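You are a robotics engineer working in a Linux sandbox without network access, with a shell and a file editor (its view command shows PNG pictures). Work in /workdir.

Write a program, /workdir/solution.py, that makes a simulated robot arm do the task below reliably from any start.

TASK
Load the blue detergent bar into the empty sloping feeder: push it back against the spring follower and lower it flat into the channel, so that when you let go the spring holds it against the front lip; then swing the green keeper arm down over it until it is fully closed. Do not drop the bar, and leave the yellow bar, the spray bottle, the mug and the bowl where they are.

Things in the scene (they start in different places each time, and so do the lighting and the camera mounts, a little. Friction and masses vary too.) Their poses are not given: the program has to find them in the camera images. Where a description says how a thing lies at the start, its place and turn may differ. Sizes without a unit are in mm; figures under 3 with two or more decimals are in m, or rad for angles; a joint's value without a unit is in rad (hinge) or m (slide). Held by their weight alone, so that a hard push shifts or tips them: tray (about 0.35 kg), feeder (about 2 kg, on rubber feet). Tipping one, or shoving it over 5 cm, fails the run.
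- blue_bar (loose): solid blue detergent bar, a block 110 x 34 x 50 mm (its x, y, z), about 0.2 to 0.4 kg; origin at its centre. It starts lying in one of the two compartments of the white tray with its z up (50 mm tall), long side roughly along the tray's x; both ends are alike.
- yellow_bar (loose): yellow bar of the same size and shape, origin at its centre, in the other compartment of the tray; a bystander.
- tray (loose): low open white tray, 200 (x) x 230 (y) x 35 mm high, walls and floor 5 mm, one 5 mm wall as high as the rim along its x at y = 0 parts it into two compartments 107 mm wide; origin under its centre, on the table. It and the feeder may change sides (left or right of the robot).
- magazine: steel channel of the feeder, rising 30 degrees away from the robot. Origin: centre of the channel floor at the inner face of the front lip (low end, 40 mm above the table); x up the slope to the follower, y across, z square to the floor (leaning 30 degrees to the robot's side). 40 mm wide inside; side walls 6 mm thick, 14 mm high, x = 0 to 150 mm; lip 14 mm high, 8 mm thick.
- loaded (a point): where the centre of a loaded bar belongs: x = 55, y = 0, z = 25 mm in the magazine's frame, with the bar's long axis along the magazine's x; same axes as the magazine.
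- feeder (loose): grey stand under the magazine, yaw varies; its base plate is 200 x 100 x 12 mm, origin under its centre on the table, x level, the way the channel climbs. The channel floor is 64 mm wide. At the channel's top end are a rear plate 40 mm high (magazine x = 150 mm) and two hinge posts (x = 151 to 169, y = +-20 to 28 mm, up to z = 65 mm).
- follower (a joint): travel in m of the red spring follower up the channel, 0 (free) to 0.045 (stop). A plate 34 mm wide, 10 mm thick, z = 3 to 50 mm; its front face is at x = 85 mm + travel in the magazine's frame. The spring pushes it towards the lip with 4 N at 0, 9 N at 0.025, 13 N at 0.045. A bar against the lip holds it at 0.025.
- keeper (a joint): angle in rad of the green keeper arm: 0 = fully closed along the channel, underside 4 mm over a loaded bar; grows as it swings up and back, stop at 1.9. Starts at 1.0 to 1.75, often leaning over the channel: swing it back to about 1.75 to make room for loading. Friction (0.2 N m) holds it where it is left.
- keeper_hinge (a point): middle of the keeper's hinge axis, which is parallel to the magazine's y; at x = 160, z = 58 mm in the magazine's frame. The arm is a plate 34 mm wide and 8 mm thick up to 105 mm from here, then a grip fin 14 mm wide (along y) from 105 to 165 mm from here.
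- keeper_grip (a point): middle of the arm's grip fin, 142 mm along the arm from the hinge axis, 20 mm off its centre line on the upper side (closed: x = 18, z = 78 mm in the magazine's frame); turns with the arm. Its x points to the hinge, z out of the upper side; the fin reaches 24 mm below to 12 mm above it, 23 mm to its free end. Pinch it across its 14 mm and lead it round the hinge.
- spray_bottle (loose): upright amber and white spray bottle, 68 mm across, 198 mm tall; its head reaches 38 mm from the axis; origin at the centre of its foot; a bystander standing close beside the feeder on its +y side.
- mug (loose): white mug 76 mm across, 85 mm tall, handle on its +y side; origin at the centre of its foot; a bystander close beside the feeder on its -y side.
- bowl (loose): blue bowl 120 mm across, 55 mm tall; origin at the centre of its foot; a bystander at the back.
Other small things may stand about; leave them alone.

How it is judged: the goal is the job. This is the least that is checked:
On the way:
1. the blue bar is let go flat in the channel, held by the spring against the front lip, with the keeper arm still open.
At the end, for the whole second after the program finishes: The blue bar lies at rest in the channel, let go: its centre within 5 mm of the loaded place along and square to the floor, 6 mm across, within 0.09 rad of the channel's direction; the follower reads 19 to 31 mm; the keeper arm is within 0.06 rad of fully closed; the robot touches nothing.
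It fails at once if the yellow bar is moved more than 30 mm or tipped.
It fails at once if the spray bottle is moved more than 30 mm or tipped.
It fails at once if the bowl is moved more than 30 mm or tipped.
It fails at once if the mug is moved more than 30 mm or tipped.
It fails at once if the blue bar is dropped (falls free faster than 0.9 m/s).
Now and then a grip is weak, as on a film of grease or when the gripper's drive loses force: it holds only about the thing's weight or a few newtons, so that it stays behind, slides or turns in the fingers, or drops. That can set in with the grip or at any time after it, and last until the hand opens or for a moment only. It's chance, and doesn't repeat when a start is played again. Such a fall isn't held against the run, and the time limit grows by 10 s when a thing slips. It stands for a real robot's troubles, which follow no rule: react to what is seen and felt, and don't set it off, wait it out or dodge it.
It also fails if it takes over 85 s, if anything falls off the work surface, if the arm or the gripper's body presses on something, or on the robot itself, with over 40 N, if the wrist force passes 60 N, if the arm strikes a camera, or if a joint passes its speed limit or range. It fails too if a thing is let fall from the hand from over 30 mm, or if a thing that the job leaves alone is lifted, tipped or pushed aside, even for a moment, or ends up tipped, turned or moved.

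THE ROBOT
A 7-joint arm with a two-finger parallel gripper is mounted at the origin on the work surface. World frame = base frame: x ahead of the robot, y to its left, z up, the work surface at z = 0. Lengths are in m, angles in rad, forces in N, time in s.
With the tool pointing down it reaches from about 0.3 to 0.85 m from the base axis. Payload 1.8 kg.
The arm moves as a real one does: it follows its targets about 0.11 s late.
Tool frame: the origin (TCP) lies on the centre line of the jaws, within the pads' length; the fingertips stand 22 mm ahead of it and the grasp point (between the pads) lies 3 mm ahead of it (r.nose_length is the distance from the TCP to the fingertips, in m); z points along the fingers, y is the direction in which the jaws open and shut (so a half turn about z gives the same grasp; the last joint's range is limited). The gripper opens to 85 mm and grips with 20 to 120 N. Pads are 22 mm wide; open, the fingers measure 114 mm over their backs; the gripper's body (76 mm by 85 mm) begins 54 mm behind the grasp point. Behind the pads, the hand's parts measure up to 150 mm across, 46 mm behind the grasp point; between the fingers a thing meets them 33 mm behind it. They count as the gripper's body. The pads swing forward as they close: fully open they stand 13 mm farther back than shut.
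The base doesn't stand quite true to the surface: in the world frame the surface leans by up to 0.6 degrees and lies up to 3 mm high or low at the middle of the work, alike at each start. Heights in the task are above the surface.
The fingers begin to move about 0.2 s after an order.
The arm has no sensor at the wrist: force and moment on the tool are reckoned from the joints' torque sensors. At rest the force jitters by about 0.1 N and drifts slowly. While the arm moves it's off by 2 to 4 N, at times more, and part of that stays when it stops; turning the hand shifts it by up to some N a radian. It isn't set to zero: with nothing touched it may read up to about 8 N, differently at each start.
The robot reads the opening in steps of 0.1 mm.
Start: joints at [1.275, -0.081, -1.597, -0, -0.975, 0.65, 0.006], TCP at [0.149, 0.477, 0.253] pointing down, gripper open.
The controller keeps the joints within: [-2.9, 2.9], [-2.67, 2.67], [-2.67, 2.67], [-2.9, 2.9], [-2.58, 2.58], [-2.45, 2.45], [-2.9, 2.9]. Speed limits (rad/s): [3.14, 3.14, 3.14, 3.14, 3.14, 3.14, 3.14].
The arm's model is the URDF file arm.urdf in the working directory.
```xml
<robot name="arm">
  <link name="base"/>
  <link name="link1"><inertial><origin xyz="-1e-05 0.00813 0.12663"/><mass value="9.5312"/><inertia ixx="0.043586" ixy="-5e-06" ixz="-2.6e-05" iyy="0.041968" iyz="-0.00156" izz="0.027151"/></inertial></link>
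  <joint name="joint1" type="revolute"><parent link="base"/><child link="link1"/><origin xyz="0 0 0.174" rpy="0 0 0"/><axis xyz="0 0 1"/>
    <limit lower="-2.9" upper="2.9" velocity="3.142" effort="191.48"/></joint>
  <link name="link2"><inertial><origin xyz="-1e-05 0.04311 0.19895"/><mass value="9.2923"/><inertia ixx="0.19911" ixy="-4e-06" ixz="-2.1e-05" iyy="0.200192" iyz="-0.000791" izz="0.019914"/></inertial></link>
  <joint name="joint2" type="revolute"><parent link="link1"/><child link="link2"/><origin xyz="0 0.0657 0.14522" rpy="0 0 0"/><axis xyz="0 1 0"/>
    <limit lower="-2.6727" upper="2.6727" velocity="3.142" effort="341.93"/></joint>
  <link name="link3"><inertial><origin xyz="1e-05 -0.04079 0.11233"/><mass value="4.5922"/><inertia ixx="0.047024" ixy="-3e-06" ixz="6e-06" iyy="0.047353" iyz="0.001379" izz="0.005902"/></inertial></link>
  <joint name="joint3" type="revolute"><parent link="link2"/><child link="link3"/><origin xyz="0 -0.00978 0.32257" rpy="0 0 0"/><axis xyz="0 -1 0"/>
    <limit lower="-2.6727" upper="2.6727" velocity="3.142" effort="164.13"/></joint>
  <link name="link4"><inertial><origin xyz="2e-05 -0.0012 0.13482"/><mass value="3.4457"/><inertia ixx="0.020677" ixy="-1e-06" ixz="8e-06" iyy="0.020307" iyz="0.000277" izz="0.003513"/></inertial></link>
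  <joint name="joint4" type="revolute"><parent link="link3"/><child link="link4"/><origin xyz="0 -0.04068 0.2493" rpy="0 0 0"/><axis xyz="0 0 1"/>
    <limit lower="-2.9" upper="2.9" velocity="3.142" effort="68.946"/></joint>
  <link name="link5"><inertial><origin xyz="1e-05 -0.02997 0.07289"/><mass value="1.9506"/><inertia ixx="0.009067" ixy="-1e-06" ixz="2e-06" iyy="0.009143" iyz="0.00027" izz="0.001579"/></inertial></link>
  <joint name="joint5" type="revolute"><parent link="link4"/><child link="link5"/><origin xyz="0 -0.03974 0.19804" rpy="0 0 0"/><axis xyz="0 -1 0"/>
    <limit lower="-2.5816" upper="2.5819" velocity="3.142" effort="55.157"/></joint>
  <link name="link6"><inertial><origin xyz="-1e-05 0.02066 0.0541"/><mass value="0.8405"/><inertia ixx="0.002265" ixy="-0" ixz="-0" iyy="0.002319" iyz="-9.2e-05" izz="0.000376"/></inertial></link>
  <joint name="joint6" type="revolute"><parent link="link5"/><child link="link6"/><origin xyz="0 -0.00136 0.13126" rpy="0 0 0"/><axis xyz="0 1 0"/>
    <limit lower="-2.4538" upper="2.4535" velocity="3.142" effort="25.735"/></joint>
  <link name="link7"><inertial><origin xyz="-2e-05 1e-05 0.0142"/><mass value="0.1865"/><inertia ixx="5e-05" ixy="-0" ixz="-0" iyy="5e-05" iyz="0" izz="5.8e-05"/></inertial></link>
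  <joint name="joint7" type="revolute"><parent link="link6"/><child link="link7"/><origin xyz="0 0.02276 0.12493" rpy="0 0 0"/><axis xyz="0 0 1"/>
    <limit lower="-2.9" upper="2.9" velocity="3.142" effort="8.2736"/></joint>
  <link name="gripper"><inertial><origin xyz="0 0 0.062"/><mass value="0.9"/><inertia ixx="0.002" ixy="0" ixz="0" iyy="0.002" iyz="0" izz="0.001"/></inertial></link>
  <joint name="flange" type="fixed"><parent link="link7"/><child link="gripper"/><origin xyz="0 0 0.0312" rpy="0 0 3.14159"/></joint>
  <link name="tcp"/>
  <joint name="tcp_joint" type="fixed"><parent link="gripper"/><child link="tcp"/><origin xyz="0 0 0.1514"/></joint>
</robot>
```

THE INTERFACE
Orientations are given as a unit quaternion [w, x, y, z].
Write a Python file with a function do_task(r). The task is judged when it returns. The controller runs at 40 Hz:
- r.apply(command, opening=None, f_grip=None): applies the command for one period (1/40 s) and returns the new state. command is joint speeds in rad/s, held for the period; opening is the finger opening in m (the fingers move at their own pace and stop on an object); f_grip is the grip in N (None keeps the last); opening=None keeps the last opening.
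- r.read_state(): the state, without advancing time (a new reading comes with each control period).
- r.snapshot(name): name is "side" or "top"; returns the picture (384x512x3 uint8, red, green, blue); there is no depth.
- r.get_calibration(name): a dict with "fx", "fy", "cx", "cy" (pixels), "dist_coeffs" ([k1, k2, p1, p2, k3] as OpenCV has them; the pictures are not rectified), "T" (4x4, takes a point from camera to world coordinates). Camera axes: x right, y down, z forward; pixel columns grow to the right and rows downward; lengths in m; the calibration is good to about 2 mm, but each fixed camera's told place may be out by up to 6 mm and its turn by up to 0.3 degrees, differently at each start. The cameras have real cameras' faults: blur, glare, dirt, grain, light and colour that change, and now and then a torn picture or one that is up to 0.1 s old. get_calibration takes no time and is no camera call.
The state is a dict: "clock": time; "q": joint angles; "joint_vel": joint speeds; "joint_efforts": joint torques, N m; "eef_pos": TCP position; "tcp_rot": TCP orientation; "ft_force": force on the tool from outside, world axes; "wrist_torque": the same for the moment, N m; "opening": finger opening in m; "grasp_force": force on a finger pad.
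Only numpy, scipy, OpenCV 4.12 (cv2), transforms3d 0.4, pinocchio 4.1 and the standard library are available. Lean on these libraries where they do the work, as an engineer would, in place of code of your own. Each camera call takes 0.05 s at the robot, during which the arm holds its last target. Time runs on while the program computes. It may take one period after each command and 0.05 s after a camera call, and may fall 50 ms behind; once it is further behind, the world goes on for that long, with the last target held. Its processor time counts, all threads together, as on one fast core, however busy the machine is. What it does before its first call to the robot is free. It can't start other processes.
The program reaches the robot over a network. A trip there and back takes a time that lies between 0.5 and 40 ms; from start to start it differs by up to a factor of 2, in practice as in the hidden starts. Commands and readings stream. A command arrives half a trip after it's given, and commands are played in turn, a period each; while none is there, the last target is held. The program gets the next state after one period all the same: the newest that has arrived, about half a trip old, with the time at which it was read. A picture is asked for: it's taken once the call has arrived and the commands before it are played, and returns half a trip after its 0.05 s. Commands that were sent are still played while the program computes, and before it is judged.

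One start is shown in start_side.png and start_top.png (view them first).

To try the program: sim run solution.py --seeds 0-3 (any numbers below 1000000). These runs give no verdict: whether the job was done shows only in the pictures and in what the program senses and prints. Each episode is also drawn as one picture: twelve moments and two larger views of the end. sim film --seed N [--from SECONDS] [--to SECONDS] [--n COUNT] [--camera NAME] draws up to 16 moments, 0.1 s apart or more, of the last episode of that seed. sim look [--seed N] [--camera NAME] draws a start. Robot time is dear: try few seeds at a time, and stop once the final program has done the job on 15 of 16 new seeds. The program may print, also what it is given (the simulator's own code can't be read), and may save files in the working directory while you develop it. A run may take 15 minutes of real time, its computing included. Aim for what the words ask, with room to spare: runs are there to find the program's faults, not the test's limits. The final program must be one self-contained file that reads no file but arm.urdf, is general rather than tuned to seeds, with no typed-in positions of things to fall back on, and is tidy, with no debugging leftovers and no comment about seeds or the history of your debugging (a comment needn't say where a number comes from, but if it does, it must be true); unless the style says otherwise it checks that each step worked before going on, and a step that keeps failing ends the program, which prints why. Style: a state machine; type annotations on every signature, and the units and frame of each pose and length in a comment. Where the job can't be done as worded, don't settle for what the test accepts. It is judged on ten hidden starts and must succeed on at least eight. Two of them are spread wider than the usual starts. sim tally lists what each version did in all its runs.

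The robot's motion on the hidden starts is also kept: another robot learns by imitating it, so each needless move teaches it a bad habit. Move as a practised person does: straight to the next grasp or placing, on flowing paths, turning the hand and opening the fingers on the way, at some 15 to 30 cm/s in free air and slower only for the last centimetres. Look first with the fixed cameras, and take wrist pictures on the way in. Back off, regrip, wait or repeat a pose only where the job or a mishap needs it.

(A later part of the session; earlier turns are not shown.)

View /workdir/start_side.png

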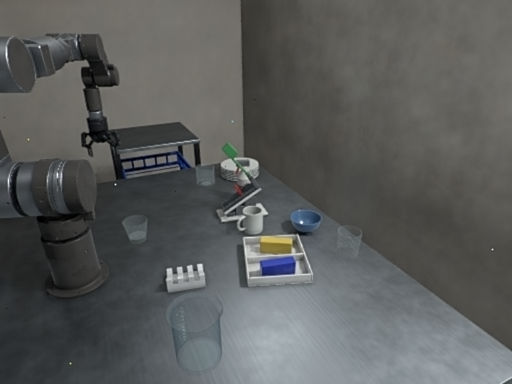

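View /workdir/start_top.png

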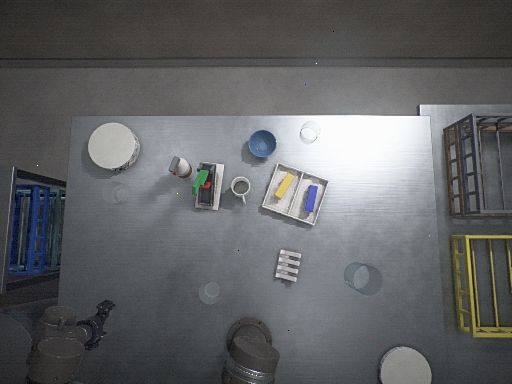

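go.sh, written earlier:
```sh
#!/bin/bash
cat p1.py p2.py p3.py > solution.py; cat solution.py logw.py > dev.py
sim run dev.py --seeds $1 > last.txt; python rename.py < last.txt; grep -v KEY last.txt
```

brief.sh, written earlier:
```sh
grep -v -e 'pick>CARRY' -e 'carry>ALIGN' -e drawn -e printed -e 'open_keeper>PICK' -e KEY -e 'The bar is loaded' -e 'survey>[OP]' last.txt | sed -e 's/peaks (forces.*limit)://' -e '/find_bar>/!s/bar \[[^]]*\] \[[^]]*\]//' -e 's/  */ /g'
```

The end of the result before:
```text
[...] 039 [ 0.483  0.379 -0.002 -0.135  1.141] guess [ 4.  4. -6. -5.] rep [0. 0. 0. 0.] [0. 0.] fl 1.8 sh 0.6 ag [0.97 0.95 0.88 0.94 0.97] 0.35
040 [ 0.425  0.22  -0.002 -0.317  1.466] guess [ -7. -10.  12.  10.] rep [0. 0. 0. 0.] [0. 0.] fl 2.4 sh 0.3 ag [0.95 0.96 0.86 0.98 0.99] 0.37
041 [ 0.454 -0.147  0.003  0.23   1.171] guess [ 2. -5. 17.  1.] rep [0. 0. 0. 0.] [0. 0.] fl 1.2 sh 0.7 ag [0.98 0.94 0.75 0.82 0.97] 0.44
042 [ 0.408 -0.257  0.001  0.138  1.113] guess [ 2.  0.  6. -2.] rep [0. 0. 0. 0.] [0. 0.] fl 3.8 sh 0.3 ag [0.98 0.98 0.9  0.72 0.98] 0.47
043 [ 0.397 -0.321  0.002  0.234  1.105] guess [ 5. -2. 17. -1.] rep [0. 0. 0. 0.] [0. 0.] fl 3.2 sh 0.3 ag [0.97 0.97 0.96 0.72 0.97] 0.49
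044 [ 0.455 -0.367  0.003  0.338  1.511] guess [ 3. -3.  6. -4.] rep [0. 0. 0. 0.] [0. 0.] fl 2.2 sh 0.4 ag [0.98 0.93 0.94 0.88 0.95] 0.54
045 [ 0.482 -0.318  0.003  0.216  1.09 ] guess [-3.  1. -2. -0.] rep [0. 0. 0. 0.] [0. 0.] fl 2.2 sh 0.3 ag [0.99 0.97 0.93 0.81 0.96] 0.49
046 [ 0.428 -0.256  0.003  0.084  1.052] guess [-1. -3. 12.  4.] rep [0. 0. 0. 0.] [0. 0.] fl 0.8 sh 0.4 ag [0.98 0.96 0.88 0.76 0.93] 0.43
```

```bash
cd /workdir; cat p1.py
```

```bash
cd /workdir; cat p2.py
```

```bash
cd /workdir; cat p3.py; cat go.sh brief.sh logw.py
```

```text
"""Load the blue bar into the spring feeder and close the keeper arm over it.

Units: m, rad, N, s; picture positions in pixels. A pose is a 4x4 matrix, in the world frame
unless its comment names another. "Hand" is the tool frame moved to the grasp point.
"""
from __future__ import annotations

import math
from collections import Counter, deque
from enum import Enum, auto
from itertools import product
from typing import Any, Callable, Iterator, NamedTuple, Sequence

import cv2
import numpy as np
import pinocchio as pin
from scipy.ndimage import convolve1d
from scipy.spatial.transform import Rotation

Array = np.ndarray
Vector = Sequence[float] | Array
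cv2.setNumThreads(0)


def pose(place: Vector = (0, 0, 0), turn: Vector = (0, 0, 0)) -> Array:
    """Pose from a place (m) and a rotation vector (rad), both in the parent frame."""
    matrix = np.eye(4)
    matrix[:3, :3] = pin.exp3(np.array(turn, float))
    matrix[:3, 3] = place
    return matrix


def inverse(frame: Array) -> Array:
    """Pose of the parent frame in `frame`."""
    return np.linalg.inv(frame)


# ---------------------------------------------------------------- shapes

SLOPE = math.radians(30)                    # rad, rise of the channel
SURFACE_LEAN = pose(turn=(-0.008, 0, 0))    # work surface in the world frame, measured in pictures
LIP_HEIGHT = 0.040                          # m, magazine origin above the surface
HINGE = (0.160, 0.0, 0.058)                 # m, magazine frame
FIN_GRIP = (-0.142, 0.0, 0.025)             # m, where the fin is pinched; keeper frame: at the hinge, arm along -x
BAR_HALF = np.array([0.055, 0.017, 0.025])  # m, bar frame
LOADED = np.array([0.055, 0.0, 0.025])      # m, centre of a loaded bar, magazine frame
FOLLOWER_FACE = 0.085                       # m, magazine x of the free follower's face
FLANGE_RADIUS = 0.093                       # m, rim of the robot's foot, measured in pictures
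FLANGE_HEIGHT = 0.002                       # m, world z of that rim
GREY, GREEN, RED, BLUE = range(4)


def surface_height(place: Array) -> float:
    """World z (m) of the work surface under a world place (m)."""
    return float(SURFACE_LEAN[2, :2] @ place[:2])


class Box(NamedTuple):
    frame: Array    # pose the corners are given in
    low: Vector     # m, least corner in `frame`
    high: Vector    # m, greatest corner in `frame`
    layer: int = 0  # higher layers are drawn over lower ones
    paint: int = GREY


class Feeder(NamedTuple):
    x: float        # m, world: the point of the surface under the magazine's origin
    y: float
    z: float
    yaw: float      # rad, about the surface's normal
    keeper: float   # rad, 0 = closed
    loaded: bool = False

    def stand(self) -> Array:
        """Pose on the surface under the magazine's origin, x level, the way the channel climbs."""
        return pose(self[:3]) @ SURFACE_LEAN @ pose(turn=(0, 0, self.yaw))

    def magazine(self) -> Array:
        """Pose of the magazine."""
        return self.stand() @ pose((0, 0, LIP_HEIGHT), (0, -SLOPE, 0))

    def arm(self, angle: float) -> Array:
        """Pose of the keeper frame with the keeper at `angle` (rad)."""
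        return self.magazine() @ pose(HINGE, (0, angle, 0))

    def boxes(self) -> list[Box]:
        """The feeder's shape; sizes (m) that the task leaves out were measured in pictures."""
        stand, channel, arm = self.stand(), self.magazine(), self.arm(self.keeper)
        face = 2 * LOADED[0] if self.loaded else FOLLOWER_FACE
        parts = [Box(stand, (-0.025, -0.050, 0.003), (0.175, 0.050, 0.011))]
        for x in (-0.006, 0.039, 0.084):
            parts.append(Box(stand, (x, -0.035, 0.011),
                             (x + 0.045, 0.035, 0.029 + x * math.tan(SLOPE)), 1))
        for side in (-1, 1):
            wall, post = 0.023 * side, 0.024 * side
            parts.append(Box(channel, (-0.008, wall - 0.003, 0), (0.150, wall + 0.003, 0.014), 3))
            parts.append(Box(channel, (0.151, post - 0.004, 0), (0.169, post + 0.004, 0.065), 3))
        if self.loaded:
            parts.append(Box(channel, LOADED - BAR_HALF, LOADED + BAR_HALF, 3, BLUE))
        return parts + [
            Box(channel, (-0.009, -0.032, -0.012), (0.168, 0.032, 0), 2),               # floor
            Box(channel, (-0.008, -0.020, 0), (0, 0.020, 0.014), 3),                    # lip
            Box(channel, (face, -0.017, 0.003), (face + 0.010, 0.017, 0.050), 3, RED),  # follower
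            Box(channel, (face + 0.010, -0.011, 0.014), (0.150, 0.011, 0.036), 3),      # spring
            Box(channel, (0.150, -0.020, 0), (0.159, 0.020, 0.040), 3),                 # rear plate
            Box(arm, (-0.105, -0.017, -0.004), (-0.006, 0.017, 0.004), 4, GREEN),       # arm
            Box(arm, (-0.165, -0.007, -0.004), (-0.105, 0.007, 0.032), 5, GREEN)]       # fin


def bar_boxes(bar: Array) -> list[Box]:
    """A bar at the pose `bar`, in four lengths so that glare or lens dirt may colour each differently."""
    quarter = BAR_HALF / (4, 1, 1)
    return [Box(bar @ pose((i * quarter[0], 0, 0)), -quarter, quarter, 0, BLUE) for i in (-3, -1, 1, 3)]


def hand_boxes(hand: Array, opening: float) -> list[Box]:
    """A generous outline of the gripper and wrist at the pose `hand`, open by `opening` (m)."""
    gap = opening / 2
    return [Box(hand, (-0.013, gap, -0.030), (0.013, gap + 0.016, 0.020)),
            Box(hand, (-0.013, -gap - 0.016, -0.030), (0.013, -gap, 0.020)),
            Box(hand, (-0.020, -gap - 0.035, -0.060), (0.020, gap + 0.035, -0.025)),
            Box(hand, (-0.020, -0.072, -0.110), (0.020, 0.072, -0.050)),
            Box(hand, (-0.043, -0.046, -0.260), (0.043, 0.046, -0.054)),
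            Box(hand, (-0.055, -0.090, -0.400), (0.055, 0.090, -0.250))]


# ---------------------------------------------------------------- seeing

CORNERS = np.array([[i & 1, i >> 1 & 1, i >> 2] for i in range(8)], bool)
FACES = np.array([[0, 4, 6, 2], [1, 3, 7, 5], [0, 1, 5, 4], [2, 6, 7, 3], [0, 2, 3, 1], [4, 5, 7, 6]])
OPPONENT = np.array([[1 / 3, 1 / 3, 1 / 3], [-0.5, 1, -0.5], [-0.8, 0, 0.8]], np.float32)
SUBPIXELS = 4       # drawing steps per pixel
FLAW_STEPS = (0.5, 0.5, 0.001)  # trial steps of a picture's shift (pixels) and swell (m)
MOUNT_ERROR = 0.6   # pixels, what is left of a camera's mounting error after `Camera.align`


def corners_of(boxes: Sequence[Box], swell: float = 0.0) -> Array:
    """World places (m) of the boxes' corners, shape (boxes, 8, 3); painted boxes grow by `swell` (m)."""
    frames = np.array([box.frame for box in boxes])
    local = np.where(CORNERS, np.array([box.high for box in boxes])[:, None],
                     np.array([box.low for box in boxes], float)[:, None])
    local[[box.paint != GREY for box in boxes]] += np.where(CORNERS, swell, -swell)
    return local @ frames[:, :3, :3].transpose(0, 2, 1) + frames[:, None, :3, 3]


class Camera:
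    """A fixed camera and its latest picture."""

    def __init__(self, name: str, calibration: dict[str, Any]) -> None:
        self.name = name
        self.matrix = np.array([[calibration["fx"], 0, calibration["cx"]],
                                [0, calibration["fy"], calibration["cy"]], [0, 0, 1]])
        self.distortion = np.array(calibration["dist_coeffs"], float)
        self.frame = np.array(calibration["T"], float)  # pose of the camera
        self.eye = self.frame[:3, 3]                    # m, world
        world = inverse(self.frame)
        self.extrinsics = pin.log3(world[:3, :3]), world[:3, 3].copy()
        self.picture = np.zeros((0, 0, 3), np.float32)  # brightness, green-magenta, blue-red
        self.tints = self.picture                       # how green, red and blue each pixel is

    def develop(self, shots: Sequence[Array]) -> None:
        """Merge three shots of a still scene into one picture without tears, flicker or colour cast."""
        first, second, third = (shot * np.float32(100 / (shot[::4, ::4].mean() + 1)) for shot in shots)
        merged = np.maximum(np.minimum(first, second), np.minimum(np.maximum(first, second), third))
        grey = np.median(merged[100:300:4, 100:400:4].reshape(-1, 3), axis=0) + 1
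        self.picture = cv2.transform(merged, OPPONENT * (grey.mean() / grey))
        bright, green, blue = cv2.split(cv2.GaussianBlur(self.picture, (0, 0), 0.6))
        tints = (green - 0.45 * np.abs(blue), np.minimum(-green, -0.7 * blue), np.minimum(-green, 0.7 * blue))
        self.tints = cv2.merge([np.maximum(tint * 150 / (0.5 * bright + 35) - 4, 0) for tint in tints])

    def project(self, points: Vector) -> Array:
        """Pixels, shape (n, 2), of world places (m)."""
        points = np.ascontiguousarray(points, float).reshape(-1, 3)
        return cv2.projectPoints(points, *self.extrinsics, self.matrix, self.distortion)[0].reshape(-1, 2)

    def ray(self, pixel: Vector) -> Array:
        """World direction in which a pixel looks."""
        flat = cv2.undistortPoints(np.array([[pixel]], float), self.matrix, self.distortion).ravel()
        direction = self.frame[:3, :3] @ (*flat, 1)
        return direction / np.linalg.norm(direction)

    def at_height(self, pixel: Vector, height: float) -> Array:
        """World place (m) seen at a pixel, given its world z (m)."""
        direction = self.ray(pixel)
        return self.eye + direction * (height - self.eye[2]) / direction[2]

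    def align(self) -> None:
        """Take out the mounting error, by the rim of the robot's own foot on the camera's side."""
        half_arc = 1.55 if self.name == "top" else 1.85
        angles = math.atan2(self.eye[1], self.eye[0]) + np.linspace(-half_arc, half_arc, 60)
        rim = self.project(np.c_[FLANGE_RADIUS * np.cos(angles), FLANGE_RADIUS * np.sin(angles),
                                 np.full_like(angles, FLANGE_HEIGHT)])
        normal = np.gradient(rim, axis=0)[:, ::-1] * (1, -1)
        normal *= 0.6 / np.linalg.norm(normal, axis=1, keepdims=True)
        span = np.linspace(-4, 4, 41)
        shifts = np.stack(np.meshgrid(span, span), axis=-1).reshape(-1, 1, 2)
        bright = cv2.GaussianBlur(self.picture[..., 0], (0, 0), 0.6)
        outer, inner = (cv2.remap(bright, (rim + shifts + side * normal).astype(np.float32), None,
                                  cv2.INTER_CUBIC) for side in (1, -1))
        edge = np.abs(cv2.blur(outer - inner, (5, 1)))
        score = (edge / (edge.max(axis=0) + 3)).mean(axis=1)
        if score.max() > 0.45:
            self.matrix[:2, 2] += shifts[score.argmax(), 0]

    def blobs(self, paint: int) -> list[Array]:
        """Pixels, shape (n, 2), of each patch of that paint, the strongest patch first."""
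        tint = cv2.GaussianBlur(self.tints[..., paint - 1], (0, 0), 0.8)
        count, labels, stats, _ = cv2.connectedComponentsWithStats((tint > 6).astype(np.uint8))
        found = []
        for label in np.flatnonzero(stats[1:, cv2.CC_STAT_AREA] >= 20) + 1:
            rows, columns = np.nonzero(labels == label)
            strength = tint[rows, columns]
            core = strength > 0.35 * np.percentile(strength, 90)
            found.append((strength.sum(), np.c_[columns, rows][core].astype(float)))
        return [pixels for _, pixels in sorted(found, key=lambda item: -item[0])]


class Patch:
    """The part of one picture around a model, for comparing it with drawings of the model.

    With `by_tint` the painted parts are matched to the tints. Otherwise every face gets the colour
    that suits the picture best, in front of a background continued from around the model.
    """

    def __init__(self, camera: Camera, boxes: Sequence[Box], hiders: Sequence[Box],
                 blur: float, by_tint: bool) -> None:
        self.camera, self.by_tint = camera, by_tint
        source = camera.tints if by_tint else camera.picture
        size = np.array(source.shape[1::-1])
        pixels, margin = camera.project(corners_of(boxes)), 4 + 3 * blur
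        self.origin = np.clip(pixels.min(axis=0) - margin, 0, size - 8).astype(int)
        end = np.clip(pixels.max(axis=0) + margin, self.origin + 8, size).astype(int)
        self.sharp = source[self.origin[1]:end[1], self.origin[0]:end[0]]
        self.seen = cv2.GaussianBlur(self.sharp, (0, 0), blur).reshape(-1, 3)
        self.spread = math.hypot(blur, 0.7 if by_tint else 0.5)  # pixels, with the camera's own blur
        self.rows, self.columns = self.sharp.shape[:2]
        self.cell = (np.arange(self.rows * SUBPIXELS)[:, None] // SUBPIXELS * self.columns
                     + np.arange(self.columns * SUBPIXELS) // SUBPIXELS)
        self.order = sorted(range(len(boxes)), key=lambda i: self._depth_rank(boxes[i]))
        hidden = np.zeros((self.rows, self.columns), np.uint8)
        for box in hiders:
            outline = np.round(camera.project(corners_of([box])) - self.origin).astype(np.int32)
            cv2.fillConvexPoly(hidden, cv2.convexHull(outline), 1)
        self.clear = 1 - hidden.astype(np.float32)
        self.trust = cv2.GaussianBlur(self.clear, (0, 0), blur).ravel() ** 4

    def _depth_rank(self, box: Box) -> tuple[int, float, float]:
        """Sort key that puts a box before those that hide it."""
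        eye = (inverse(box.frame) @ (*self.camera.eye, 1))[:3]
        gap = np.abs(np.clip(eye, box.low, box.high) - eye)
        return box.layer, -round(gap[1], 4), -gap[0]

    def draw(self, boxes: Sequence[Box], flaws: Vector = (0, 0, 0)) -> Array:
        """Fine map of which face (or paint) shows where; `flaws` are a shift (pixels) and a swell (m)."""
        pixels = self.camera.project(corners_of(boxes, flaws[2])) + flaws[:2]
        pixels = (pixels - self.origin + 0.5) * SUBPIXELS - 0.5
        quads = pixels.reshape(-1, 8, 2)[:, FACES]
        one, other = quads[:, :, 2] - quads[:, :, 0], quads[:, :, 3] - quads[:, :, 1]
        facing = one[..., 0] * other[..., 1] < one[..., 1] * other[..., 0]
        quads = np.round(quads * 16).astype(np.int32, order="C")
        labels = np.zeros(self.cell.shape, np.uint8)
        for i in self.order:
            for face in np.flatnonzero(facing[i]):
                label = boxes[i].paint if self.by_tint else int(1 + 6 * i + face)
                cv2.fillConvexPoly(labels, quads[i, face], label, cv2.LINE_8, 4)
        return labels

    def match(self, labels: Array, brightness_weight: float) -> Array:
        """Choose the colours for a drawing; return the weighted differences from the picture."""
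        used = np.union1d(np.flatnonzero(np.bincount(labels.ravel())), (0, 1))
        index = np.searchsorted(used, np.arange(256))
        cover = np.bincount((self.cell * len(used) + index[labels]).ravel(), minlength=len(self.seen) * len(used))
        cover = cover.reshape(self.rows, self.columns, -1).astype(np.float32) / SUBPIXELS ** 2
        outside = cv2.erode((cover[..., 0] > 0.99) * self.clear, np.ones((3, 3)))
        around = np.dstack([self.sharp * outside[..., None], outside])
        around = (cv2.GaussianBlur(around, (0, 0), 1.5) + 1e-3 * cv2.blur(around, (21, 21))
                  + 1e-6 * around.mean(axis=(0, 1)))
        self.background = around[..., :3] / (around[..., 3:] + 1e-12) * (not self.by_tint)
        cover = cv2.GaussianBlur(cover, (0, 0), self.spread).reshape(len(self.seen), -1)
        wanted, cover = self.seen - cover[:, :1] * self.background.reshape(-1, 3), cover[:, 1:]
        on_model = cover.sum(axis=1) > 0.005
        channels = np.array([1 if self.by_tint else brightness_weight, 1, 1], np.float32)
        usual, weight, noise = self.seen.mean(axis=0), self.trust, np.full(3, 12.0)
        for _ in range(2):
            weighted = cover * weight[:, None]
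            colours = np.linalg.solve(weighted.T @ cover + 0.02 * np.eye(cover.shape[1]),
                                      weighted.T @ wanted + 0.02 * usual)
            misfit = wanted - cover @ colours
            if not self.by_tint and on_model.any():
                noise = np.maximum(1.48 * np.median(np.abs(misfit[on_model]), axis=0), (2, 1, 1))
            weight = (self.trust / (1 + ((misfit * channels / noise) ** 2).sum(axis=1) / 6)).astype(np.float32)
        self.palette = np.tile(np.float32([*usual, 1]), (256, 1))
        self.palette[0], self.palette[used[1:], :3] = 0, colours
        self.scale = np.sqrt(weight)[:, None] * channels / noise / (2 * math.sqrt(math.pi) * self.spread)
        self.cover = cover * np.sqrt(weight)[:, None]
        return (misfit * self.scale).ravel()

    def change(self, after: Array, before: Array) -> Array:
        """Weighted difference of two drawings, less what other colours could make up for."""
        size = self.columns, self.rows
        one, other = (cv2.resize(np.take(self.palette, labels, axis=0), size, interpolation=cv2.INTER_AREA)
                      for labels in (after, before))
        step = cv2.GaussianBlur(one - other, (0, 0), self.spread)
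        step = (step[..., :3] - step[..., 3:] * self.background).reshape(-1, 3) * self.scale
        gram = self.cover.T @ self.cover + 0.02 * np.eye(self.cover.shape[1])
        return (step - self.cover @ np.linalg.solve(gram, self.cover.T @ step)).ravel()


class Stage(NamedTuple):
    blur: float               # pixels
    rounds: int
    brightness_weight: float  # 0: match the tints only


def fit(cameras: Sequence[Camera], shape: Callable[[Array], list[Box]], guess: Vector, doubt: Vector,
        steps: Vector, stages: Sequence[Stage], hiders: Sequence[Box] = (),
        mount_error: float = 0.05) -> tuple[Array, Array]:
    """Gauss-Newton fit of a model to both pictures; returns its values and each picture's shift (pixels).

    The first three values are the model's world place (m), and `steps` are the trial steps for the
    others. `doubt` is how far each value may be from the guess; 0 keeps it fixed. Glare and blur make
    painted parts look smaller or larger, so a swell is fitted for each picture as well.
    """
    count = len(guess)
    prior = np.r_[guess, np.zeros(3 * len(cameras))]
    stiffness = np.diag(np.maximum([*doubt, *(mount_error, mount_error, 0.001) * len(cameras)], 1e-6) ** -2)
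    values = prior.copy()
    for blur, rounds, brightness_weight in stages:
        patches = [Patch(camera, shape(values[:count]), hiders, blur, brightness_weight == 0) for camera in cameras]
        for _ in range(rounds):
            model, boxes = values[:count], shape(values[:count])
            centre = corners_of(boxes).mean(axis=(0, 1))
            trials = [(i, 2 * step, shape(model + step * np.eye(count)[i]), shape(model - step * np.eye(count)[i]))
                      for i, step in enumerate(np.multiply(steps, max(1.0, blur)), 3) if doubt[i] > 0]
            hessian, gradient = stiffness.copy(), stiffness @ (prior - values)
            for first, patch in zip(range(count, len(values), 3), patches):
                flaws = values[first:first + 3]
                misfit = patch.match(patch.draw(boxes, flaws), brightness_weight)
                jacobian = np.zeros((len(misfit), len(values)))
                for i, step in enumerate(np.diag(FLAW_STEPS), first):
                    after, before = patch.draw(boxes, flaws + step), patch.draw(boxes, flaws - step)
                    jacobian[:, i] = patch.change(after, before) / (2 * step.sum())
                flow = (patch.camera.project(centre + 1e-3 * np.eye(3)) - patch.camera.project(centre)) / 1e-3
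                jacobian[:, :3] = jacobian[:, first:first + 2] @ flow.T
                for i, width, after, before in trials:
                    jacobian[:, i] = patch.change(patch.draw(after, flaws), patch.draw(before, flaws)) / width
                hessian += jacobian.T @ jacobian
                gradient += jacobian.T @ misfit
            values += 1.3 * np.linalg.solve(hessian, gradient)
            values[count + 2::3] = np.clip(values[count + 2::3], -0.0025, 0.0025)
    return values[:count], values[count:].reshape(-1, 3)[:, :2]


def agreement(camera: Camera, boxes: Sequence[Box], paint: int, hiders: Sequence[Box] = ()) -> float:
    """Overlap, 0 to 1, of the model's parts of that paint with the tint in the picture."""
    patch = Patch(camera, boxes, hiders, 0.6, True)
    drawn = (patch.draw(boxes) == paint).astype(np.float32)
    drawn = cv2.resize(drawn, (patch.columns, patch.rows), interpolation=cv2.INTER_AREA)
    drawn = cv2.GaussianBlur(drawn, (0, 0), patch.spread).ravel() * patch.trust
    seen = patch.seen[:, paint - 1] * patch.trust
    seen = np.minimum(seen, 0.7 * seen.max())
    return float(drawn @ seen / (np.linalg.norm(drawn) * np.linalg.norm(seen) + 1e-6))


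def within_reach(place: Array) -> bool:
    """Whether a world place (m) lies over the part of the surface in front of the arm."""
    return place[0] > 0.05 and 0.2 < math.hypot(*place[:2]) < 0.92 and -0.02 < place[2] < 0.4


def cross_rays(cameras: Sequence[Camera], pixels: Sequence[Array]) -> tuple[Array, float]:
    """World place (m) seen at one pixel of each camera, and by how much (m) the rays miss it."""
    across = [np.eye(3) - np.outer(ray, ray) for ray in map(Camera.ray, cameras, pixels)]
    place = np.linalg.solve(sum(across), sum(a @ camera.eye for a, camera in zip(across, cameras)))
    return place, max(float(np.linalg.norm(a @ (place - camera.eye))) for a, camera in zip(across, cameras))


def sighting(cameras: Sequence[Camera], paint: int) -> tuple[Array, Array | None] | None:
    """The top camera's patch of that paint, and its world place (m) if the side camera sees it too."""
    top, side = cameras
    for patch in top.blobs(paint):
        centre = patch.mean(axis=0)
        if within_reach(top.at_height(centre, 0.1)):
            crossings = (cross_rays(cameras, (centre, other.mean(axis=0))) for other in side.blobs(paint))
            return patch, next((place for place, miss in crossings if miss < 0.025 and within_reach(place)), None)
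    return None


def fit_feeder(cameras: Sequence[Camera], guess: Feeder, doubt: Vector, stages: Sequence[Stage],
               hiders: Sequence[Box] = (), mount_error: float = 0.05) -> tuple[Feeder, Array]:
    """The feeder near `guess`, and each picture's shift (pixels); `doubt` is for its first five values."""
    values, shifts = fit(cameras, lambda v: Feeder(*v, guess.loaded).boxes(), guess[:5], doubt, (0.02, 0.02),
                         stages, hiders, mount_error)
    return Feeder(*values, guess.loaded), shifts


def likeliest_feeder(cameras: Sequence[Camera], options: Sequence[Feeder], shifts: Array) -> Feeder:
    """The option and shift (m, world, shape (n, 3)) that put the keeper on green and the follower on red."""
    on_keeper = [(-x, y, 0, 1) for x in (0.02, 0.05, 0.08) for y in (-0.008, 0.008)]       # m, keeper frame
    on_keeper += [(-x, 0, z, 1) for x in (0.115, 0.135, 0.155) for z in (0.004, 0.024)]
    on_follower = [(FOLLOWER_FACE + 0.005, y, z, 1) for y in (-0.008, 0.008) for z in (0.025, 0.042)]  # m, magazine
    points = np.array([np.r_[on_keeper @ option.arm(option.keeper).T, on_follower @ option.magazine().T]
                       for option in options])[:, None, :, :3] + shifts[:, None]
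    score = np.zeros(len(options) * len(shifts))
    for camera in cameras:
        pixels = camera.project(points).reshape(len(score), -1, 2).astype(np.float32)
        tints = cv2.remap(np.sqrt(cv2.GaussianBlur(camera.tints, (0, 0), 1.2)), pixels, None, cv2.INTER_LINEAR)
        green, red = tints[:, :len(on_keeper), GREEN - 1].mean(axis=1), tints[:, len(on_keeper):, RED - 1].mean(axis=1)
        score += green / (green.max() + 1) + 0.5 * red / (red.max() + 1)
    best, shift = divmod(int(score.argmax()), len(shifts))
    x, y, z = options[best][:3] + shifts[shift]
    return options[best]._replace(x=x, y=y, z=z)


def find_feeder(cameras: Sequence[Camera]) -> Feeder | None:
    """Find the empty feeder, and shift the two cameras so that they agree about it."""
    seen = sighting(cameras, GREEN)
    if seen is None:
        return None
    options = []
    for yaw, angle in product(np.linspace(-0.6, 0.6, 7), np.linspace(0.9, 1.85, 11)):
        middle = Feeder(0, 0, 0, yaw, angle).arm(angle) @ (-0.09, 0, 0.008, 1)  # m, of the keeper
        place = cameras[0].at_height(seen[0].mean(axis=0), middle[2]) - middle[:3]
        options.append(Feeder(*place[:2], surface_height(place), yaw, angle))
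    shifts = np.array([(x, y, 0) for x in np.linspace(-0.024, 0.024, 7) for y in np.linspace(-0.012, 0.012, 5)])
    guess = likeliest_feeder(cameras, options, shifts)
    doubt = (1, 1, 0.002, 1, 1)
    rough, _ = fit_feeder(cameras, guess, doubt, (Stage(1.5, 3, 0), Stage(1, 3, 0)), mount_error=MOUNT_ERROR)
    feeder, shifts = fit_feeder(cameras, rough._replace(z=guess.z), doubt,
                                (Stage(1.2, 4, 0.5), Stage(0.6, 5, 1)), mount_error=MOUNT_ERROR)
    for camera, shift in zip(cameras, shifts):
        camera.matrix[:2, 2] += shift
    return feeder


def fit_bar(cameras: Sequence[Camera], guess: Array, doubt: Vector, hiders: Sequence[Box] = (),
            in_plane: bool = False) -> Array:
    """Pose of the blue bar near the pose `guess`; `doubt` is for its world place (m) and own axes (rad).

    With `in_plane` the bar is taken not to have moved along its own y, which one camera cannot tell.
    """
    def placed(values: Array) -> Array:
        return pose(values[:3] - guess[:3, 3]) @ guess @ pose(turn=values[3:])

    values, _ = fit(cameras, lambda v: bar_boxes(placed(v)), (*guess[:3, 3], 0, 0, 0), doubt, (0.06, 0.03, 0.03),
                    (Stage(2, 3, 0), Stage(1.2, 3, 0.15), Stage(0.7, 4, 0.15)), hiders)
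    if in_plane:
        ray, across = values[:3] - cameras[0].eye, guess[:3, 1]
        values[:3] -= ray * ((values[:3] - guess[:3, 3]) @ across) / (ray @ across)
    return placed(values)
```

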